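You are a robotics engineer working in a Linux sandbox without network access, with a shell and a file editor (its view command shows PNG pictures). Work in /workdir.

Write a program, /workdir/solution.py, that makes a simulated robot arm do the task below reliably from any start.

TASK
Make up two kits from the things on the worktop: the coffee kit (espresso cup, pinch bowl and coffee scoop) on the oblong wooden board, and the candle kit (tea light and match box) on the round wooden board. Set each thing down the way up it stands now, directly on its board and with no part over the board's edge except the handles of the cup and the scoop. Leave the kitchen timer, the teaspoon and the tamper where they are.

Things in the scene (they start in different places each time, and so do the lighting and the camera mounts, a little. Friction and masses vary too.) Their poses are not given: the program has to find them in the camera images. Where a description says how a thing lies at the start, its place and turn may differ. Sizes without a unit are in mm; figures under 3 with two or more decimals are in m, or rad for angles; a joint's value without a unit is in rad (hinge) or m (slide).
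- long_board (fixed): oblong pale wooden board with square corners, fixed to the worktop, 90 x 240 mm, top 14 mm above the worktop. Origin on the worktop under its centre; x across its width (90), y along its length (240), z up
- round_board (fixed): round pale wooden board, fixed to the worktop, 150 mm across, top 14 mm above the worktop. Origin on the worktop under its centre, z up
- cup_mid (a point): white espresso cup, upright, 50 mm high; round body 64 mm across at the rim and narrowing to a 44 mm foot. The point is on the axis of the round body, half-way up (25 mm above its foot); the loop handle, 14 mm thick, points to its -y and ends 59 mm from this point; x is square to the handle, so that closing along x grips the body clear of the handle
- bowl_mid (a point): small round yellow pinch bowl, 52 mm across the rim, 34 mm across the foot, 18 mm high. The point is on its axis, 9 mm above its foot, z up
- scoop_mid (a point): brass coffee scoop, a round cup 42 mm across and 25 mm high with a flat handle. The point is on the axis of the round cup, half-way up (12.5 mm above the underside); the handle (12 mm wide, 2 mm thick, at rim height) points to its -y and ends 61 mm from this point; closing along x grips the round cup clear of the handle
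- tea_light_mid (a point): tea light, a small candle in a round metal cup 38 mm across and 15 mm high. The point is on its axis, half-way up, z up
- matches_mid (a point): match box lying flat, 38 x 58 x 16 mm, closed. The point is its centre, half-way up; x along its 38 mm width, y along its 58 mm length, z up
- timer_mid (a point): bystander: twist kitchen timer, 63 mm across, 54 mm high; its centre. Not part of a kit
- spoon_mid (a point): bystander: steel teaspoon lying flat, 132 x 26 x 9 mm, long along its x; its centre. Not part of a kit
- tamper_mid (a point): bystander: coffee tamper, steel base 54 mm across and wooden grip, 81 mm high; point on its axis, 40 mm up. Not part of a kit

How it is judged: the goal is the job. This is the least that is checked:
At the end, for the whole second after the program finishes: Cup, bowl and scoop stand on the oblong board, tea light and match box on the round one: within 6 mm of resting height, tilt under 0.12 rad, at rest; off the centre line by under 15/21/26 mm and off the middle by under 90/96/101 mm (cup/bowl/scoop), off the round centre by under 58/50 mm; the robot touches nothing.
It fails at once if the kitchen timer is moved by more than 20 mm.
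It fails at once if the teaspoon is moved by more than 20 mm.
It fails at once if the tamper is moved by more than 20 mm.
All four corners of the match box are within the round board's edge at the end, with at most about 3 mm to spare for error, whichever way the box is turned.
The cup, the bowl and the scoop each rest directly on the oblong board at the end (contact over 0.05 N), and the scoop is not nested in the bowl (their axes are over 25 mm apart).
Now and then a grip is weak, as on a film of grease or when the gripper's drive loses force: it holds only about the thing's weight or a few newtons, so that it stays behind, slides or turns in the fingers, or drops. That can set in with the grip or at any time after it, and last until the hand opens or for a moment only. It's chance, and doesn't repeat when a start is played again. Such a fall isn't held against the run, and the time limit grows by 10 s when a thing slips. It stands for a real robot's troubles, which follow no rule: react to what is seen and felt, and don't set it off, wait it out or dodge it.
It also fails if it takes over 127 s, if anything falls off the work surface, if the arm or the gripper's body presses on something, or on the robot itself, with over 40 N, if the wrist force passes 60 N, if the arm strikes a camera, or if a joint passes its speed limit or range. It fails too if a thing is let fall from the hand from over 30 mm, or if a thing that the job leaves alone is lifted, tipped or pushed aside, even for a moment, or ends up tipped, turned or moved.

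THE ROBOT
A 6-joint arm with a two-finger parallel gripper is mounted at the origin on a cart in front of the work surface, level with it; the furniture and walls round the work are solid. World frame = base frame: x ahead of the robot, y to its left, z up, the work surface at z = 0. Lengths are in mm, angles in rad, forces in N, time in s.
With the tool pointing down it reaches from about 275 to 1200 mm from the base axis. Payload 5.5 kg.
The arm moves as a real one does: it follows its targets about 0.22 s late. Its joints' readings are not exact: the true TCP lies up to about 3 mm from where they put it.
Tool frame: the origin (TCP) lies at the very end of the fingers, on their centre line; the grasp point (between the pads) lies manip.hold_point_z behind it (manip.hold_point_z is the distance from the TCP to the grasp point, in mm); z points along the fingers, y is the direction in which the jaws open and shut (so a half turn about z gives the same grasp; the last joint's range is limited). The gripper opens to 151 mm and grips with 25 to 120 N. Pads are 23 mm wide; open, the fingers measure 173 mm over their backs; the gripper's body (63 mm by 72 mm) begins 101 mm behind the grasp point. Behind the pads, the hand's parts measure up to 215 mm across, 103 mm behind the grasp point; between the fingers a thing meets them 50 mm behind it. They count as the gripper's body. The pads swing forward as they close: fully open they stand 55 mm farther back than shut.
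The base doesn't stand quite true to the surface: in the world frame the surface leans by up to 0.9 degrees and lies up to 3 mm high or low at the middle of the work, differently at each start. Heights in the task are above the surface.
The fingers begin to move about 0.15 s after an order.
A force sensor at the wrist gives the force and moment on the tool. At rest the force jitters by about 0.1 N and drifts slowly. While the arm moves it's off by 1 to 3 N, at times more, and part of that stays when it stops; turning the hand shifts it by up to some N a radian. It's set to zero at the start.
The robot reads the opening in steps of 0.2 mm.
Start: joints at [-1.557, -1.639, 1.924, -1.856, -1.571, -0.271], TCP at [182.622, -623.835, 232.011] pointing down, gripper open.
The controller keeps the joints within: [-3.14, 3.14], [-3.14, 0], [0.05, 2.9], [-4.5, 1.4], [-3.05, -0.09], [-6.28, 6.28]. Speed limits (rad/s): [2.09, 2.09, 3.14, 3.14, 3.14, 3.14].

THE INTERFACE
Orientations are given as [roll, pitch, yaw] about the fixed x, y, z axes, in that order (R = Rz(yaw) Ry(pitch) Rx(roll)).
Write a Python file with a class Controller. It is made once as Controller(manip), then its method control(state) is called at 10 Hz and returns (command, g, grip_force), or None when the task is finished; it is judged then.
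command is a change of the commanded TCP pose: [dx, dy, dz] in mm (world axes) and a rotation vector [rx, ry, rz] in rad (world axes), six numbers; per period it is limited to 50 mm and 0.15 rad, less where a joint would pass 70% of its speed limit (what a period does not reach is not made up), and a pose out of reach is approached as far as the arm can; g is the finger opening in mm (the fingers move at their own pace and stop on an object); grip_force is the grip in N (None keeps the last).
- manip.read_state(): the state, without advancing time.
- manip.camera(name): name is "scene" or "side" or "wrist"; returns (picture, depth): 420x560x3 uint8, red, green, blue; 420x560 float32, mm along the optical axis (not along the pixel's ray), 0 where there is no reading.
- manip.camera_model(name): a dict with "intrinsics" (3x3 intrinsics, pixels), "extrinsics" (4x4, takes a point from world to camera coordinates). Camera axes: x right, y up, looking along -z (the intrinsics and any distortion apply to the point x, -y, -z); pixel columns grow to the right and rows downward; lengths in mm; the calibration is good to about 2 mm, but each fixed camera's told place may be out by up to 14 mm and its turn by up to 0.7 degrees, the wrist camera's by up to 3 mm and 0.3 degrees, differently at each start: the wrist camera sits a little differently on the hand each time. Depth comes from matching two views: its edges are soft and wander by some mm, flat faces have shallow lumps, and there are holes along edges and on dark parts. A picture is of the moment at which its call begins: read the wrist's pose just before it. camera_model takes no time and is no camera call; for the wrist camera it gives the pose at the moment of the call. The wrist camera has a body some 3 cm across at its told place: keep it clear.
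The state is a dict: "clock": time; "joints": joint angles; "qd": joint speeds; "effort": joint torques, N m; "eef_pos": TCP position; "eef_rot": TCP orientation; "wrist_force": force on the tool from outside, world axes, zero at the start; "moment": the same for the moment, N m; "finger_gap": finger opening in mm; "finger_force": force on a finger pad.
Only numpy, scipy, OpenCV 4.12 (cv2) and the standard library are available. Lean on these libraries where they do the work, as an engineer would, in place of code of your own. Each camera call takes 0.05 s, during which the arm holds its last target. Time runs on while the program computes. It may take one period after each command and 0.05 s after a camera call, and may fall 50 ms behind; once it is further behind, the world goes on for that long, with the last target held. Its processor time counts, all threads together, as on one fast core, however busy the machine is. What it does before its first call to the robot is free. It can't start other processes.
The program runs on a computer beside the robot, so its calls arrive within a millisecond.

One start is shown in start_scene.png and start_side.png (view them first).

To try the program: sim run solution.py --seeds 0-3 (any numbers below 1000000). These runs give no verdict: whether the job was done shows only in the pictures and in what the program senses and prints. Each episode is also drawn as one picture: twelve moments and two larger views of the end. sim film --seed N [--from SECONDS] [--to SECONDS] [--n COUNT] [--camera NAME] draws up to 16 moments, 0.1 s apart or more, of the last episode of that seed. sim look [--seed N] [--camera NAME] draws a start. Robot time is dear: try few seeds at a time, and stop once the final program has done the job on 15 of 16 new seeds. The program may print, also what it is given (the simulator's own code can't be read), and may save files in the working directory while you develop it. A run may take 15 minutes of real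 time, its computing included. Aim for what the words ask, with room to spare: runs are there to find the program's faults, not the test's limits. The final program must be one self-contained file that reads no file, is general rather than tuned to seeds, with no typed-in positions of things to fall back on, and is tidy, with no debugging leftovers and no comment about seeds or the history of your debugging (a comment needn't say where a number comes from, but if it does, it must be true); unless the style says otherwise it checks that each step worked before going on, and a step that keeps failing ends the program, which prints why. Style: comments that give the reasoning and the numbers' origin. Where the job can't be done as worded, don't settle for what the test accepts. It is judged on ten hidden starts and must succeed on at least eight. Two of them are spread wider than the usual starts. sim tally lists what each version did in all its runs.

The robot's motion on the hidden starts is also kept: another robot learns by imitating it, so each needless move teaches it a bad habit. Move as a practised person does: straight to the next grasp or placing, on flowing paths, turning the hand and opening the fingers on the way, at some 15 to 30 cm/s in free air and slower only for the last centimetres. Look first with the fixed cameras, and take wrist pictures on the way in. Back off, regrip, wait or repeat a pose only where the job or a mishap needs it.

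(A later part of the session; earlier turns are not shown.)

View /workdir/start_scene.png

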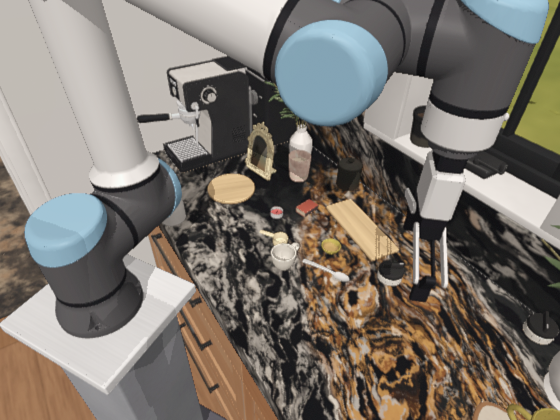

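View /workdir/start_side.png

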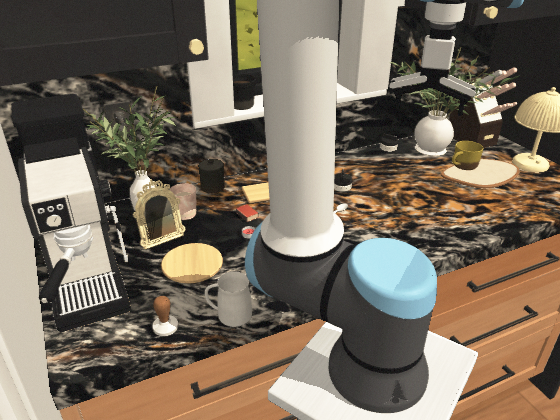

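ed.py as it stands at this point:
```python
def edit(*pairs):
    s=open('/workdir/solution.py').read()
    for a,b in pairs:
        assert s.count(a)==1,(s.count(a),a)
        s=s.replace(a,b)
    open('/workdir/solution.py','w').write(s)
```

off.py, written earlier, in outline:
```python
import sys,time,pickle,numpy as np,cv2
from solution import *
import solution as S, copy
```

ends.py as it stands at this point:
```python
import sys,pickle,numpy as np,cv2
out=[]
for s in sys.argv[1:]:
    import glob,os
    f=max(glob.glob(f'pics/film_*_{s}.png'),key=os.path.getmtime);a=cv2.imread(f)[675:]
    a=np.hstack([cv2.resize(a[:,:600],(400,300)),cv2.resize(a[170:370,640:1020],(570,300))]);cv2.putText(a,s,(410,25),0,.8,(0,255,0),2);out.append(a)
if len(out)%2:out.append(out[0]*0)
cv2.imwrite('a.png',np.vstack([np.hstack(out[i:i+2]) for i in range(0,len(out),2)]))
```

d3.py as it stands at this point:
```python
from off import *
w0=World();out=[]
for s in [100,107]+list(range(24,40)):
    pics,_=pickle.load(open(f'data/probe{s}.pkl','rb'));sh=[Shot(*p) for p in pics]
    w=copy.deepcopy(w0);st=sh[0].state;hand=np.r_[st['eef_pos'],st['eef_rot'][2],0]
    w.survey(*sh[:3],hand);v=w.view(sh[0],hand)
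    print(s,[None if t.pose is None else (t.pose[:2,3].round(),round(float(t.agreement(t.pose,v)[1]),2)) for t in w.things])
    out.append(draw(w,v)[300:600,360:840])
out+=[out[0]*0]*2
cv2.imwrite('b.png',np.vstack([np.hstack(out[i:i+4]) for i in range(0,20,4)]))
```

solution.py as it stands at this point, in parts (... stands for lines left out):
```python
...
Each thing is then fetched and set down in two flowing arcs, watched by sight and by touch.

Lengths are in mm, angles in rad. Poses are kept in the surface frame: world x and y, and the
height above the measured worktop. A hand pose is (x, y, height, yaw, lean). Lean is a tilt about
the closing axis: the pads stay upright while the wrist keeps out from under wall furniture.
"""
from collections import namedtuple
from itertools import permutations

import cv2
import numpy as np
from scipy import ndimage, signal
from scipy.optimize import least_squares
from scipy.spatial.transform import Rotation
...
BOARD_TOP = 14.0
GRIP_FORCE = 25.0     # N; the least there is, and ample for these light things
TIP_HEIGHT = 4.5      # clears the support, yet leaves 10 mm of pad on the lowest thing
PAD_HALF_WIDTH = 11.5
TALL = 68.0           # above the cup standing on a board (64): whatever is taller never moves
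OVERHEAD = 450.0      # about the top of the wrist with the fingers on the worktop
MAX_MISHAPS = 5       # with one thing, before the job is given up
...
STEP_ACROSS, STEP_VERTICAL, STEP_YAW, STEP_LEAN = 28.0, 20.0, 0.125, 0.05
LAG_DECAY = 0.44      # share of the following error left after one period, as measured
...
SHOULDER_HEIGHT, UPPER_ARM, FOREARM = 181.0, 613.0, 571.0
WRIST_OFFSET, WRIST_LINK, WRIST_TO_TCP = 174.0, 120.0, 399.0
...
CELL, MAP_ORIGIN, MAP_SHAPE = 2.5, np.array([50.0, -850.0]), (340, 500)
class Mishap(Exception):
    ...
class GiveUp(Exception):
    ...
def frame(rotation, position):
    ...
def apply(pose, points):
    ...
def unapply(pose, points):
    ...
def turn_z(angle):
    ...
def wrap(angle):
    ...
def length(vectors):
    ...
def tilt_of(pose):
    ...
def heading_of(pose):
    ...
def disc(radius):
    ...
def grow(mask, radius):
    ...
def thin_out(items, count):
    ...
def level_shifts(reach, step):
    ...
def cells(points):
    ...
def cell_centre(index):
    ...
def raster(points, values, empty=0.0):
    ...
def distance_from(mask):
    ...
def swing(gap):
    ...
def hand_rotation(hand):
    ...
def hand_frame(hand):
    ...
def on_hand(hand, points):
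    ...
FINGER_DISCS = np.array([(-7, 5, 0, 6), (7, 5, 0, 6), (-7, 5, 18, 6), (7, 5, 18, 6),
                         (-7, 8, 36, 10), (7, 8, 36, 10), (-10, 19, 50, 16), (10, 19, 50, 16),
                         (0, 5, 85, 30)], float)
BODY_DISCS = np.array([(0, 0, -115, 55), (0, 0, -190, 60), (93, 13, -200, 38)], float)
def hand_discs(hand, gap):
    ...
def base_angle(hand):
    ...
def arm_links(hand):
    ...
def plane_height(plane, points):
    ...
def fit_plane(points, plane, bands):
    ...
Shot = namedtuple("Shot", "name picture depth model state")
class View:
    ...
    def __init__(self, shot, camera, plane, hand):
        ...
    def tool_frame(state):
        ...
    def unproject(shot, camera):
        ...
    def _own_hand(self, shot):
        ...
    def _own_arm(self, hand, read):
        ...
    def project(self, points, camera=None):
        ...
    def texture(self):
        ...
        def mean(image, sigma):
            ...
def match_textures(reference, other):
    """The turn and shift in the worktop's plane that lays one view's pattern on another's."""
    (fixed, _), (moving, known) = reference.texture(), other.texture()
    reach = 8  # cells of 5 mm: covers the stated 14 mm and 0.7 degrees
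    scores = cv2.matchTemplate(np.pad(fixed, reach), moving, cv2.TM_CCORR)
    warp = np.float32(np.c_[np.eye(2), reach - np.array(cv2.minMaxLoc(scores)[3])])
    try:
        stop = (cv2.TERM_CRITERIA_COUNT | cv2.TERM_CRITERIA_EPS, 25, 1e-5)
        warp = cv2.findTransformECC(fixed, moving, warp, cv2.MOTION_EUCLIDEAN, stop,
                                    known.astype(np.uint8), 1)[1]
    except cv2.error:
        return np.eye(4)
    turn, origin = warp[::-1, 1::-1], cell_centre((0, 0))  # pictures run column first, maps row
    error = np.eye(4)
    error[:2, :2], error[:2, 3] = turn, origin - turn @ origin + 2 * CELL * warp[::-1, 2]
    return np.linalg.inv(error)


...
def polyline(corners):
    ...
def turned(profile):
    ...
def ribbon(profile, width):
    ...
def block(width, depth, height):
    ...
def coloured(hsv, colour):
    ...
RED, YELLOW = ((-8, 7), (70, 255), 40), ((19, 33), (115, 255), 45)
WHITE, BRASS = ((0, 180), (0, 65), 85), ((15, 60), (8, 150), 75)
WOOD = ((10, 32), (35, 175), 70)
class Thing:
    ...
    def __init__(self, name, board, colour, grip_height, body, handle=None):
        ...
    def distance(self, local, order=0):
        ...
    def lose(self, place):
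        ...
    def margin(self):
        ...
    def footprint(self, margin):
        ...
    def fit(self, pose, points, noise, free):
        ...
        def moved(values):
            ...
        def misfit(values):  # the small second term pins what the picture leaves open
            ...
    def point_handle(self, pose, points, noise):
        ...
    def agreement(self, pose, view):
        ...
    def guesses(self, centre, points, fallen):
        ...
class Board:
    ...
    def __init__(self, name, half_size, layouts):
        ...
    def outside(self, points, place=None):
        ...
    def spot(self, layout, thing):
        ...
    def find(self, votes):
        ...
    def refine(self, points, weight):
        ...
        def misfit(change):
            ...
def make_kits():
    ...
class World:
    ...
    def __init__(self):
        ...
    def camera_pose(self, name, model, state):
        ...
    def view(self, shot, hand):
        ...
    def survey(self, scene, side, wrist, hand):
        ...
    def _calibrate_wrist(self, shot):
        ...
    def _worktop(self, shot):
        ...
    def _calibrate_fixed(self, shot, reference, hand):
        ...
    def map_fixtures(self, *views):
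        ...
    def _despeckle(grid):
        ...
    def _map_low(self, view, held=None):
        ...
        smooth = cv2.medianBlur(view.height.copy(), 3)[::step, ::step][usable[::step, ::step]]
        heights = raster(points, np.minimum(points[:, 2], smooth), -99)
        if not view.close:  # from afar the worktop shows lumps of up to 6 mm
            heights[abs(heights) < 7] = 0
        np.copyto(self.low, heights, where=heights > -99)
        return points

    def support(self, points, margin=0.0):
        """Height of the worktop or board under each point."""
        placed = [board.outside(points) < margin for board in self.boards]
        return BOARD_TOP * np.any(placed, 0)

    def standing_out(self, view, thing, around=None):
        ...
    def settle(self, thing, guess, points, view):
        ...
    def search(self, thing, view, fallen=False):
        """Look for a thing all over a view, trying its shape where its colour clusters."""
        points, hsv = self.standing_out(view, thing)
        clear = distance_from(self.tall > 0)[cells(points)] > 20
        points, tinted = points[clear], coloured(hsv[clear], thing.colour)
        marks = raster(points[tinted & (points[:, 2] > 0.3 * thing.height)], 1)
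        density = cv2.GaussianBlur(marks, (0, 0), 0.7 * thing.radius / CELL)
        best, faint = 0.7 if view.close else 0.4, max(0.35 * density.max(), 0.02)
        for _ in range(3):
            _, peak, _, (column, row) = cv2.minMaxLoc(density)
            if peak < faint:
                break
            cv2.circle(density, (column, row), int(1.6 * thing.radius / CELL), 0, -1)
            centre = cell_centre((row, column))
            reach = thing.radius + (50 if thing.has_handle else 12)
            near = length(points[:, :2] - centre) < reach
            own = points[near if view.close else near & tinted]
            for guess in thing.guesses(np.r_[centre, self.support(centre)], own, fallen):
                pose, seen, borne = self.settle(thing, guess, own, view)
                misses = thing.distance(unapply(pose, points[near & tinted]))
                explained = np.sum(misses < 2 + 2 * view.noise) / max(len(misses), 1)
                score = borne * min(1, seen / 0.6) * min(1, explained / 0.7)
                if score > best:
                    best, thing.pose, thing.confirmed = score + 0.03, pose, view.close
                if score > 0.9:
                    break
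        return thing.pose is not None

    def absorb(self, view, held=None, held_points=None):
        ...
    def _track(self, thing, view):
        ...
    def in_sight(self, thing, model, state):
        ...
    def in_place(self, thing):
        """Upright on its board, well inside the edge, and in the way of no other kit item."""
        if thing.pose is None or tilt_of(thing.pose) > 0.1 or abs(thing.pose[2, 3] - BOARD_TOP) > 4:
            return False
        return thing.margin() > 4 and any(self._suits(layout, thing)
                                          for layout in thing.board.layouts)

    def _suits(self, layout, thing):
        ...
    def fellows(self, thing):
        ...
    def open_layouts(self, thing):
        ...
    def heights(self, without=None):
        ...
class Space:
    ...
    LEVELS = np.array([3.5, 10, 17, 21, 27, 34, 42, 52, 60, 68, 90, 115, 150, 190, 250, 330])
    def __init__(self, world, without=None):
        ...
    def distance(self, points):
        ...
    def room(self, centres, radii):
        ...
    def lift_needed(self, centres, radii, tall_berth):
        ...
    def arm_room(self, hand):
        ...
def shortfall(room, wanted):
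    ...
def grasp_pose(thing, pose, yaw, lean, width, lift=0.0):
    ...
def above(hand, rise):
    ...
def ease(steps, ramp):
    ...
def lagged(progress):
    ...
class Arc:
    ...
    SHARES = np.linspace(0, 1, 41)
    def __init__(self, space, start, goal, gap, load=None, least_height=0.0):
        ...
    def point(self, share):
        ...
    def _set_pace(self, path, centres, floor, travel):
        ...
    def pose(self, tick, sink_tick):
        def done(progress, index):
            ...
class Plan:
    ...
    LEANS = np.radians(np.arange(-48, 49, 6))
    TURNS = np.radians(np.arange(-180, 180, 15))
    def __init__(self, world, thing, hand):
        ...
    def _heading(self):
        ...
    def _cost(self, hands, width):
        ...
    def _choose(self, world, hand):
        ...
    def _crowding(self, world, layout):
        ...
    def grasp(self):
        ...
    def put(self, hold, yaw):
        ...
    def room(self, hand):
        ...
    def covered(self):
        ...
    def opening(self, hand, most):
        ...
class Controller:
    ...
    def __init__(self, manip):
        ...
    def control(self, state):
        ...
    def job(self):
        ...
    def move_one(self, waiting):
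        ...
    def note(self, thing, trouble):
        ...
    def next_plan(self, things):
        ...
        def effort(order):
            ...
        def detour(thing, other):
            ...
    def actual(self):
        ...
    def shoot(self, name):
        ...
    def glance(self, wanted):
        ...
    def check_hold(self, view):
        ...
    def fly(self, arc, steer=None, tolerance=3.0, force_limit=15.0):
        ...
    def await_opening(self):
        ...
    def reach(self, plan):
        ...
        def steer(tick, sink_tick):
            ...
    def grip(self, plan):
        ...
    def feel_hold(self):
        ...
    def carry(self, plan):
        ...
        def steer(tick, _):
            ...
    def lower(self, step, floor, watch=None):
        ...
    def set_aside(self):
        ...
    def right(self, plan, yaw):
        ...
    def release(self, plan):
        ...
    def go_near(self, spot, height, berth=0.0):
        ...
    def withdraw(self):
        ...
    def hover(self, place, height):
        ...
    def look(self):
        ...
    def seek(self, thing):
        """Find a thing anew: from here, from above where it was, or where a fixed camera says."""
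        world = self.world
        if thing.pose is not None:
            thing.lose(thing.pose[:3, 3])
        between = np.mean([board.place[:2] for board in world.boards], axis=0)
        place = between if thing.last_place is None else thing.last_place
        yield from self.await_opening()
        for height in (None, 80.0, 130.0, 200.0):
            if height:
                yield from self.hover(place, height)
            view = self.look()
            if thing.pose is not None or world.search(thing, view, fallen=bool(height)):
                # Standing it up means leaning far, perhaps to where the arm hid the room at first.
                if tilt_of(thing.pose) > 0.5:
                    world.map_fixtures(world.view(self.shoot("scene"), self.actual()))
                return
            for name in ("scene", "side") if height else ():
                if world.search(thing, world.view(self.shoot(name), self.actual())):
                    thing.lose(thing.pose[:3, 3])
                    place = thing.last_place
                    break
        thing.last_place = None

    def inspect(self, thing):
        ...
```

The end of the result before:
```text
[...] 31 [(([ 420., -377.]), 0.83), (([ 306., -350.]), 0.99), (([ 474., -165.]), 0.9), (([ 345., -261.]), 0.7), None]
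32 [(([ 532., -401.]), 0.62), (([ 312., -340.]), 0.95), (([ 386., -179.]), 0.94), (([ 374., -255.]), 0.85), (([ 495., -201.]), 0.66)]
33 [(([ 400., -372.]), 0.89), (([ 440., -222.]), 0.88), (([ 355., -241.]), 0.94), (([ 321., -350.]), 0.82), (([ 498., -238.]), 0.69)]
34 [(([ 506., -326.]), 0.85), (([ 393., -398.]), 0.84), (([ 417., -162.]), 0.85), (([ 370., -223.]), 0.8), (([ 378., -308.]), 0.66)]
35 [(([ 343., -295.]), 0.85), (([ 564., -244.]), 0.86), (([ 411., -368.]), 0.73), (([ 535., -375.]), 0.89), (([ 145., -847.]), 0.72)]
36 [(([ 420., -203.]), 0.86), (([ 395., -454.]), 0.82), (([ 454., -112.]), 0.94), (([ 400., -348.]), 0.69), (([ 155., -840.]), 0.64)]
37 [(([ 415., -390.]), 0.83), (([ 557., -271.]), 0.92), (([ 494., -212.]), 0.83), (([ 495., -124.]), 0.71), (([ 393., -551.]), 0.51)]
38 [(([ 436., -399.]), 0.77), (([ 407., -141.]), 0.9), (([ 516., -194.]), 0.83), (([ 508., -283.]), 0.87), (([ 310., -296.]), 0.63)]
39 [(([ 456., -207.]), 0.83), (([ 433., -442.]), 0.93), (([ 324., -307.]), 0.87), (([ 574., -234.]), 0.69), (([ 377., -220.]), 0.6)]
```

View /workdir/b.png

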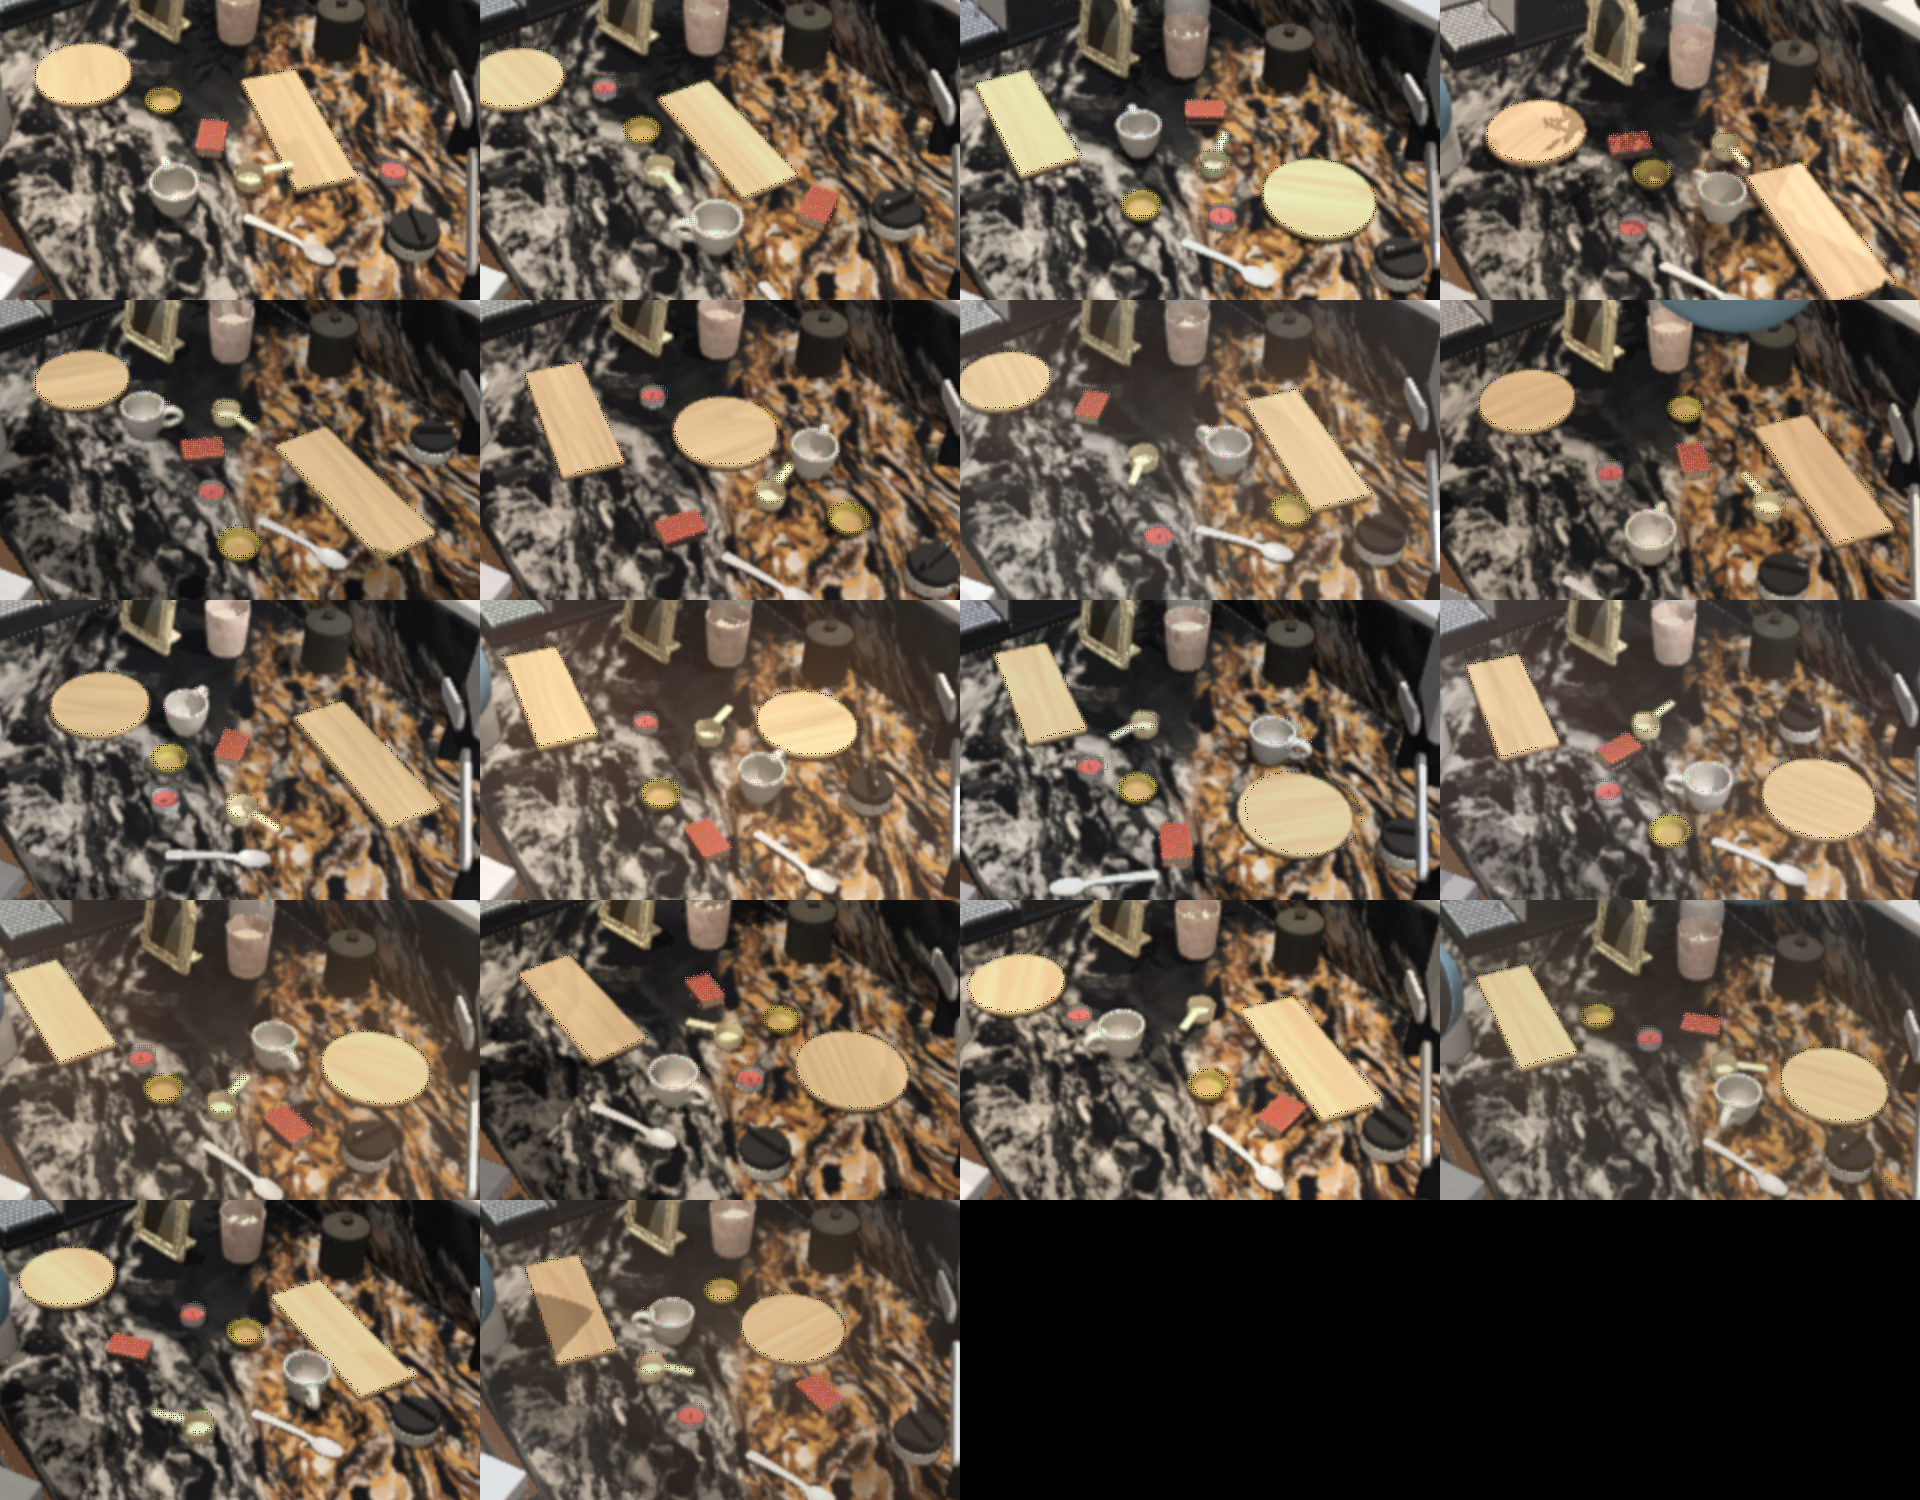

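```bash
cd /workdir; python3 - <<'E'
from ed import edit
edit(
('''        clear = distance_from(self.tall > 0)[cells(points)] > 20
''','''        # The kit items stand free, in the part of the worktop round the boards.
        clear = ((distance_from(self.tall > 0)[cells(points)] > 20)
                 & (length(points[:, :2] - self.middle()) < 500))
'''),
('''                score = borne * min(1, seen / 0.6) * min(1, explained / 0.7)
''','''                # Where the shape stands, the points should be of its colour and no taller.
                body = apply(pose, thing.body)
                there = length(points[:, :2] - body[:, :2].mean(0)) < thing.radius
                alike = there & tinted & (points[:, 2] < body[:, 2].max() + 8)
                likeness = alike.sum() / max(there.sum(), 15)
                score = borne * np.prod(np.minimum([seen / 0.6, explained / 0.7, likeness / 0.25], 1))
'''.replace('''                score = borne * np.prod(np.minimum([seen / 0.6, explained / 0.7, likeness / 0.25], 1))
''','''                evidence = [seen / 0.6, explained / 0.7, likeness / 0.25]
                score = borne * np.prod(np.minimum(evidence, 1))
''')),
('max(0.35 * density.max(), 0.02)','max(0.2 * density.max(), 0.02)'),
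('''    def support(self''','''    def middle(self):
        return np.mean([board.place[:2] for board in self.boards], axis=0)

    def support(self'''),
('''        between = np.mean([board.place[:2] for board in world.boards], axis=0)
        place = between if''','''        place = world.middle() if'''),
('thing.margin() > 4','thing.margin() > 6'))
E
cat > d3.py <<'E'
from off import *
w0=World();out=[]
oe=cv2.findTransformECC;info=[]
def ecc(*a):
    i=a[2][:,2].copy()
    try:r=oe(*a)
    except cv2.error: info.append(('FAIL',i));raise
    info.append((round(r[0],2),round(float(np.degrees(r[1][0,1])),1)));return r
cv2.findTransformECC=ecc
for s in [100,107]+list(range(40)):
    pics,_=pickle.load(open(f'data/probe{s}.pkl','rb'));sh=[Shot(*p) for p in pics];info.clear()
    w=copy.deepcopy(w0);st=sh[0].state;hand=np.r_[st['eef_pos'],st['eef_rot'][2],0]
    w.survey(*sh[:3],hand);v=w.view(sh[0],hand)
    print(s,info,[(apply(w.corrections[n],np.array([450,-250,0]))-[450,-250,0])[:2].round() for n in('scene','side')],[None if t.pose is None else round(float(t.agreement(t.pose,v)[1]),2) for t in w.things],[float(w.overhead[cells(np.array(p))].round()) for p in ((500,-150),(550,0),(600,-320))])
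    out.append(cv2.resize(draw(w,v)[300:600,360:840],(320,200),interpolation=cv2.INTER_AREA))
    for t,c in zip(w.things,COL):
        if t.pose is not None:
            (r,cc),_,_=v.project(apply(t.pose,np.array([[0,0,t.height*.7]])));cv2.circle(out[-1],(int((cc[0]*2-360)/1.5),int((r[0]*2-300)/1.5)),16,c,1)
cv2.imwrite('b.png',np.vstack([np.hstack(out[i:i+6]) for i in range(0,42,6)]))
E
python3 d3.py | sed 's/array//g'
```

View /workdir/b.png

```text
100 [(0.63, 0.2), (0.76, 1.0)] [([-1.,  2.]), ([  3., -11.])] [0.85, 0.89, 0.87, 0.76, 0.74] [35.0, 85.0, 85.0]
107 [(0.63, 0.4), (0.77, 0.8)] [([-3.,  2.]), ([ -0., -13.])] [0.9, 0.97, 0.75, 0.67, 0.66] [28.0, 76.0, 89.0]
0 [(0.65, 0.1), (0.76, 0.4)] [([11.,  4.]), ([ 11., -10.])] [0.78, 0.94, 0.9, 0.87, 0.62] [26.0, 82.0, 76.0]
1 [(0.64, 0.6), (0.78, 0.2)] [([-1., -4.]), ([7., 8.])] [0.83, 0.9, 0.89, 0.86, 0.76] [35.0, 85.0, 84.0]
2 [(0.65, 0.7), (0.76, 0.7)] [([ 11., -16.]), ([ -7., -24.])] [0.85, 0.88, 0.78, 0.75, 0.66] [31.0, 82.0, 73.0]
3 [(0.63, 0.8), (0.76, 0.2)] [([ 8., -7.]), ([ 5., -1.])] [0.82, 0.93, 0.73, 0.82, 0.73] [18.0, 71.0, 76.0]
4 [(0.63, 0.7), (0.77, 0.7)] [([15., -5.]), ([2., 4.])] [0.84, 0.9, 0.92, 0.81, 0.75] [33.0, 80.0, 88.0]
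5 [(0.64, 1.0), (0.76, 0.9)] [([ 7., -5.]), ([ 4., -3.])] [0.82, 0.78, 0.85, 0.84, 0.72] [32.0, 85.0, 75.0]
6 [(0.6, 0.8), (0.77, 0.1)] [([  4., -11.]), ([ 6., -9.])] [0.84, 0.88, 0.96, 0.74, 0.68] [35.0, 82.0, 82.0]
7 [(0.65, 0.1), (0.76, 0.6)] [([ 8., -3.]), ([  1., -14.])] [0.84, 0.84, 0.92, 0.76, 0.82] [25.0, 78.0, 77.0]
8 [(0.64, 0.6), (0.73, 0.5)] [([-6.,  2.]), ([14.,  6.])] [0.84, 0.93, 0.71, 0.77, 0.72] [35.0, 86.0, 82.0]
9 [(0.63, 0.5), (0.76, 1.0)] [([ 14., -11.]), ([  4., -23.])] [0.81, 0.95, 0.82, 0.79, 0.7] [36.0, 82.0, 93.0]
10 [(0.65, 0.2), (0.75, 0.7)] [([ 5., -8.]), ([  6., -20.])] [0.86, 0.87, 0.78, 0.68, 0.6] [38.0, 89.0, 85.0]
11 [(0.63, 0.8), (0.76, 0.9)] [([16., -1.]), ([-12., -13.])] [0.9, 0.91, 0.76, 0.85, 0.72] [30.0, 76.0, 84.0]
12 [(0.64, 0.5), (0.79, 1.2)] [([4., 0.]), ([  1., -12.])] [0.85, 0.92, 0.92, 0.8, 0.76] [24.0, 76.0, 86.0]
13 [(0.64, 0.2), (0.77, 0.4)] [([11., -3.]), ([11., -2.])] [0.89, 0.84, 0.9, 0.82, 0.75] [35.0, 82.0, 86.0]
14 [(0.66, 0.8), (0.73, 1.2)] [([ 12., -18.]), ([-3., -8.])] [0.85, 0.94, 0.95, 0.82, 0.67] [28.0, 82.0, 82.0]
15 [(0.63, 0.1), (0.78, 0.4)] [([7., 5.]), ([13., -7.])] [0.8, 0.82, 0.91, 0.83, 0.7] [30.0, 86.0, 76.0]
16 [(0.64, 0.4), (0.72, 0.6)] [([ -3., -11.]), ([-3.,  1.])] [0.88, 0.95, 0.9, 0.79, 0.75] [35.0, 79.0, 85.0]
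17 [(0.61, 1.1), (0.78, 0.9)] [([  2., -16.]), ([12., -1.])] [0.85, 0.92, 0.87, 0.83, 0.64] [30.0, 83.0, 80.0]
18 [(0.63, 0.2), (0.77, 0.9)] [([1., 1.]), ([  5., -14.])] [0.85, 0.85, 0.77, 0.7, 0.68] [28.0, 79.0, 76.0]
19 [(0.63, 1.2), (0.76, 1.2)] [([ 21., -15.]), ([ -9., -13.])] [0.81, 0.92, 0.85, 0.85, 0.79] [25.0, 80.0, 76.0]
20 [(0.66, 0.2), (0.77, 0.8)] [([ 3., 10.]), ([-5., -6.])] [0.81, 0.93, 0.92, 0.87, 0.65] [25.0, 72.0, 82.0]
21 [(0.62, 0.6), (0.78, 0.5)] [([ 5., -3.]), ([18., -2.])] [0.85, 0.91, 0.81, 0.8, 0.66] [37.0, 86.0, 89.0]
22 [(0.66, 0.2), (0.75, 0.3)] [([16., -6.]), ([12., -7.])] [0.78, 0.78, 0.88, 0.81, 0.82] [32.0, 78.0, 88.0]
23 [(0.62, 0.4), (0.77, 1.1)] [([11., -2.]), ([ 5., -7.])] [0.83, 0.86, 0.78, 0.86, 0.58] [35.0, 78.0, 86.0]
24 [(0.61, 0.9), (0.79, 0.8)] [([ 10., -14.]), ([-1.,  5.])] [0.8, 0.91, 0.91, 0.78, 0.71] [25.0, 78.0, 78.0]
25 [(0.61, -0.3), (0.77, -0.0)] [([14., 11.]), ([14., -7.])] [0.87, 0.83, 0.89, 0.77, 0.63] [35.0, 82.0, 89.0]
26 [(0.63, 1.2), (0.75, 0.9)] [([ 12., -20.]), ([  8., -12.])] [0.86, 0.94, 0.8, 0.88, 0.64] [35.0, 84.0, 90.0]
27 [(0.64, 0.4), (0.77, -0.2)] [([ -1., -13.]), ([21., -9.])] [0.81, 0.91, 0.9, 0.89, 0.72] [25.0, 77.0, 78.0]
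28 [(0.63, 0.3), (0.78, 0.4)] [([ 12., -16.]), ([ 13., -18.])] [0.86, 0.88, 0.92, 0.83, 0.68] [25.0, 76.0, 80.0]
29 [(0.54, 0.6), (0.74, 0.6)] [([-10.,  11.]), ([ 6., -5.])] [0.89, 0.94, 0.86, 0.83, 0.62] [28.0, 75.0, 91.0]
30 [(0.64, 0.3), (0.79, 0.9)] [([-2., -4.]), ([ -2., -12.])] [0.78, 0.92, 0.91, 0.8, 0.71] [27.0, 72.0, 86.0]
31 [(0.65, 0.9), (0.76, 0.8)] [([12., -6.]), ([13.,  0.])] [0.83, 0.99, 0.9, 0.7, 0.6] [25.0, 79.0, 79.0]
32 [('FAIL', ([ 2., -1.], dtype=float32)), (0.78, 0.1)] [([7., 9.]), ([-3., -4.])] [0.62, 0.95, 0.94, 0.85, 0.66] [20.0, 64.0, 87.0]
33 [(0.65, 0.2), (0.77, 0.5)] [([10., 10.]), ([ 19., -11.])] [0.89, 0.88, 0.94, 0.86, 0.69] [35.0, 86.0, 89.0]
34 [(0.64, 0.9), (0.78, -0.3)] [([ 7., -9.]), ([18., -7.])] [0.85, 0.84, 0.85, 0.8, 0.66] [30.0, 79.0, 82.0]
35 [(0.64, 0.2), (0.78, 0.4)] [([ 8., 16.]), ([11., -5.])] [0.85, 0.86, 0.73, 0.89, 0.65] [32.0, 79.0, 80.0]
36 [(0.62, 0.0), (0.78, 0.5)] [([ 9., -9.]), ([13., -8.])] [0.86, 0.82, 0.94, 0.69, 0.74] [38.0, 79.0, 92.0]
37 [(0.63, 0.2), (0.77, 0.7)] [([-3., -2.]), ([ -2., -12.])] [0.83, 0.92, 0.83, 0.74, 0.56] [30.0, 78.0, 86.0]
38 [(0.63, 0.8), (0.77, 0.4)] [([12.,  7.]), ([11., -4.])] [0.77, 0.9, 0.83, 0.87, 0.63] [28.0, 75.0, 88.0]
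39 [(0.64, 0.1), (0.78, 0.3)] [([-8.,  2.]), ([-2., -0.])] [0.83, 0.93, 0.87, 0.69, 0.6] [26.0, 78.0, 75.0]
```

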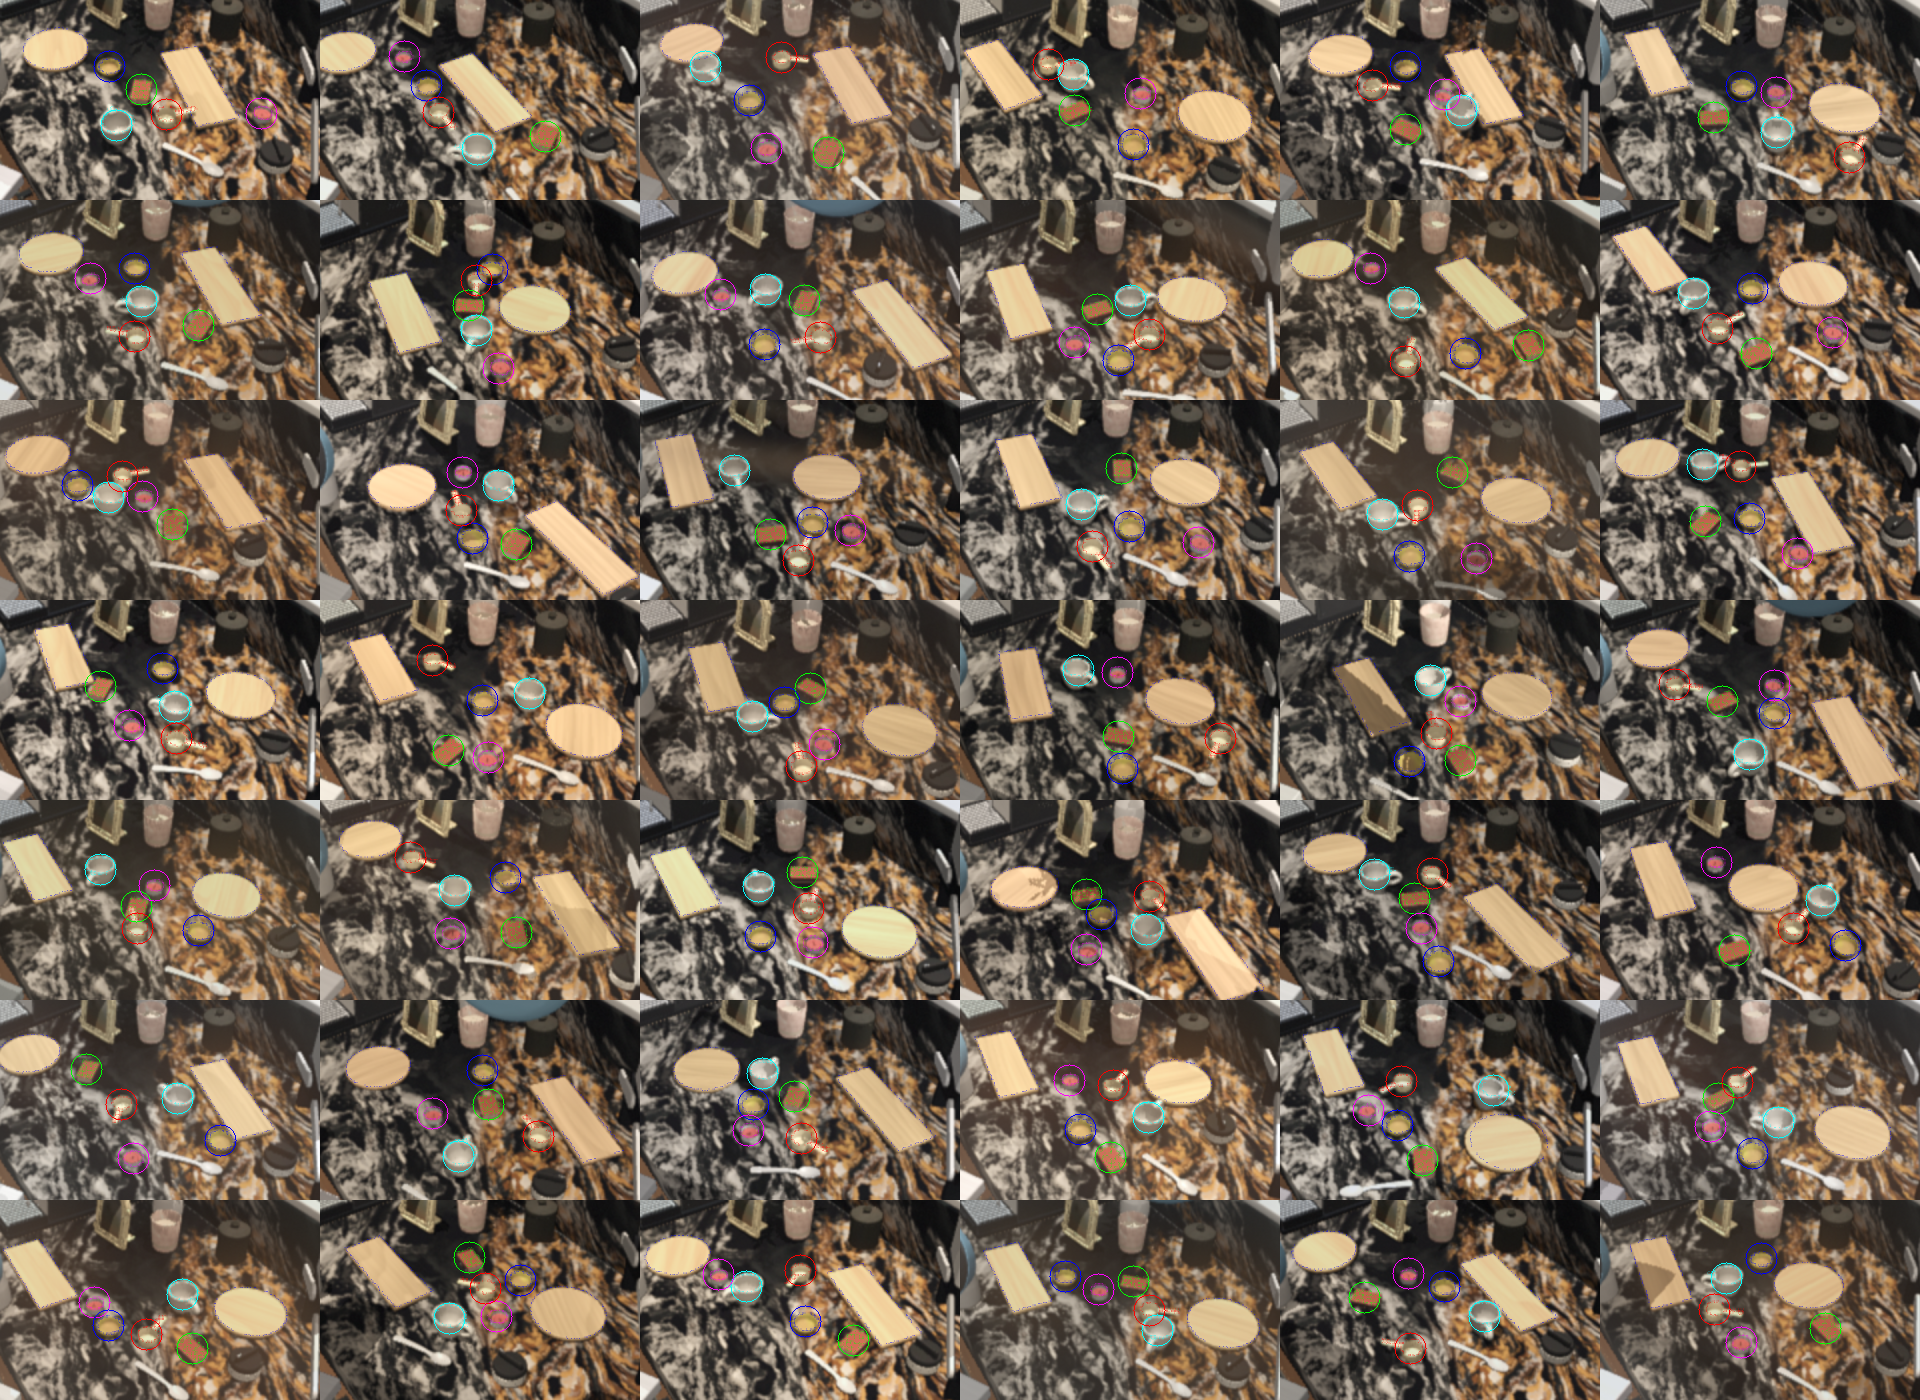

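```bash
cd /workdir; python3 - <<'E'
from ed import edit
edit(('(fixed, _), (moving, known) =','(fixed, covered), (moving, known) ='),
('''    try:
        stop = (cv2.TERM_CRITERIA_COUNT | cv2.TERM_CRITERIA_EPS, 25, 1e-5)
        warp = cv2.findTransformECC(fixed, moving, warp, cv2.MOTION_EUCLIDEAN, stop,
                                    known.astype(np.uint8), 1)[1]
    except cv2.error:
        return np.eye(4)
''','''    stop = (cv2.TERM_CRITERIA_COUNT | cv2.TERM_CRITERIA_EPS, 25, 1e-5)
    with suppress(cv2.error):  # if the fine alignment does not converge, the coarse shift stands
        warp = cv2.findTransformECC(fixed, moving, warp.copy(), cv2.MOTION_EUCLIDEAN, stop,
                                    np.uint8(known & covered), 1)[1]
'''),('from itertools','from contextlib import suppress\nfrom itertools'))
E
python3 d3.py | sed 's/array//g' > o3.txt; grep -c -e FAIL -e None o3.txt; grep -E '^(32|29|37|3) ' o3.txt; awk 'length>100' solution.py; sim run solution.py --seeds 200-207 | grep -v -e printed: -e drawn | sed 's/(forces smoothed.*limit)//'; python3 ends.py $(seq 200 207)
```

View /workdir/a.png

```text
0
3 [(0.94, 0.8), (0.9, 0.2)] [([ 8., -7.]), ([ 5., -2.])] [0.8, 0.93, 0.73, 0.85, 0.74] [18.0, 71.0, 82.0]
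29 [(0.94, 0.1), (0.89, 0.2)] [([-9., 11.]), ([ 7., -5.])] [0.92, 0.94, 0.91, 0.84, 0.6] [28.0, 73.0, 92.0]
32 [(0.95, 0.8), (0.91, 0.9)] [([17., -3.]), ([  6., -15.])] [0.81, 0.95, 0.94, 0.84, 0.69] [28.0, 79.0, 80.0]
37 [(0.95, 0.2), (0.9, 0.8)] [([-3., -2.]), ([ -2., -12.])] [0.83, 0.91, 0.83, 0.75, 0.55] [30.0, 78.0, 86.0]
seed 200: ran (27.2 s, 0.5 s of it while the program computed)
  peaks : {'wrist_N': 9.45, 'joint_speed': 0.29}
    Both kits are made up. Seen inside the boards' edges, in mm: cup 13, match box 16, tea light 17, bowl 19, scoop 17.
seed 201: ran (29.45 s, 0.45 s of it while the program computed)
  peaks : {'wrist_N': 10.57, 'joint_speed': 0.35}
    Both kits are made up. Seen inside the boards' edges, in mm: cup 10, match box 18, tea light 13, bowl 18, scoop 16.
seed 202: ran (28.06 s, 0.61 s of it while the program computed)
  peaks : {'wrist_N': 9.74, 'joint_speed': 0.34}
    Both kits are made up. Seen inside the boards' edges, in mm: cup 10, match box 18, tea light 17, bowl 19, scoop 17.
seed 203: ran (29.03 s, 0.48 s of it while the program computed)
  peaks : {'wrist_N': 11.49, 'joint_speed': 0.49}
    Both kits are made up. Seen inside the boards' edges, in mm: cup 9, match box 19, tea light 16, bowl 17, scoop 18.
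seed 204: ran (28.66 s, 0.56 s of it while the program computed)
  peaks : {'wrist_N': 10.43, 'joint_speed': 0.41}
    Both kits are made up. Seen inside the boards' edges, in mm: cup 13, match box 22, tea light 17, bowl 19, scoop 17.
seed 205: ran (32.79 s, 1.54 s of it while the program computed)
  peaks : {'wrist_N': 9.72, 'joint_speed': 0.35}
    20.7 s, scoop: no room to take or place it
    Both kits are made up. Seen inside the boards' edges, in mm: cup 12, match box 18, tea light 18, bowl 18, scoop 16.
seed 206: ran (28.45 s, 0.5 s of it while the program computed)
  peaks : {'wrist_N': 11.06, 'joint_speed': 0.42}
    Both kits are made up. Seen inside the boards' edges, in mm: cup 12, match box 19, tea light 17, bowl 18, scoop 18.
seed 207: ran (27.15 s, 0.45 s of it while the program computed)
  peaks : {'wrist_N': 9.78, 'joint_speed': 0.44}
    Both kits are made up. Seen inside the boards' edges, in mm: cup 13, match box 14, tea light 17, bowl 17, scoop 17.
8 run
```

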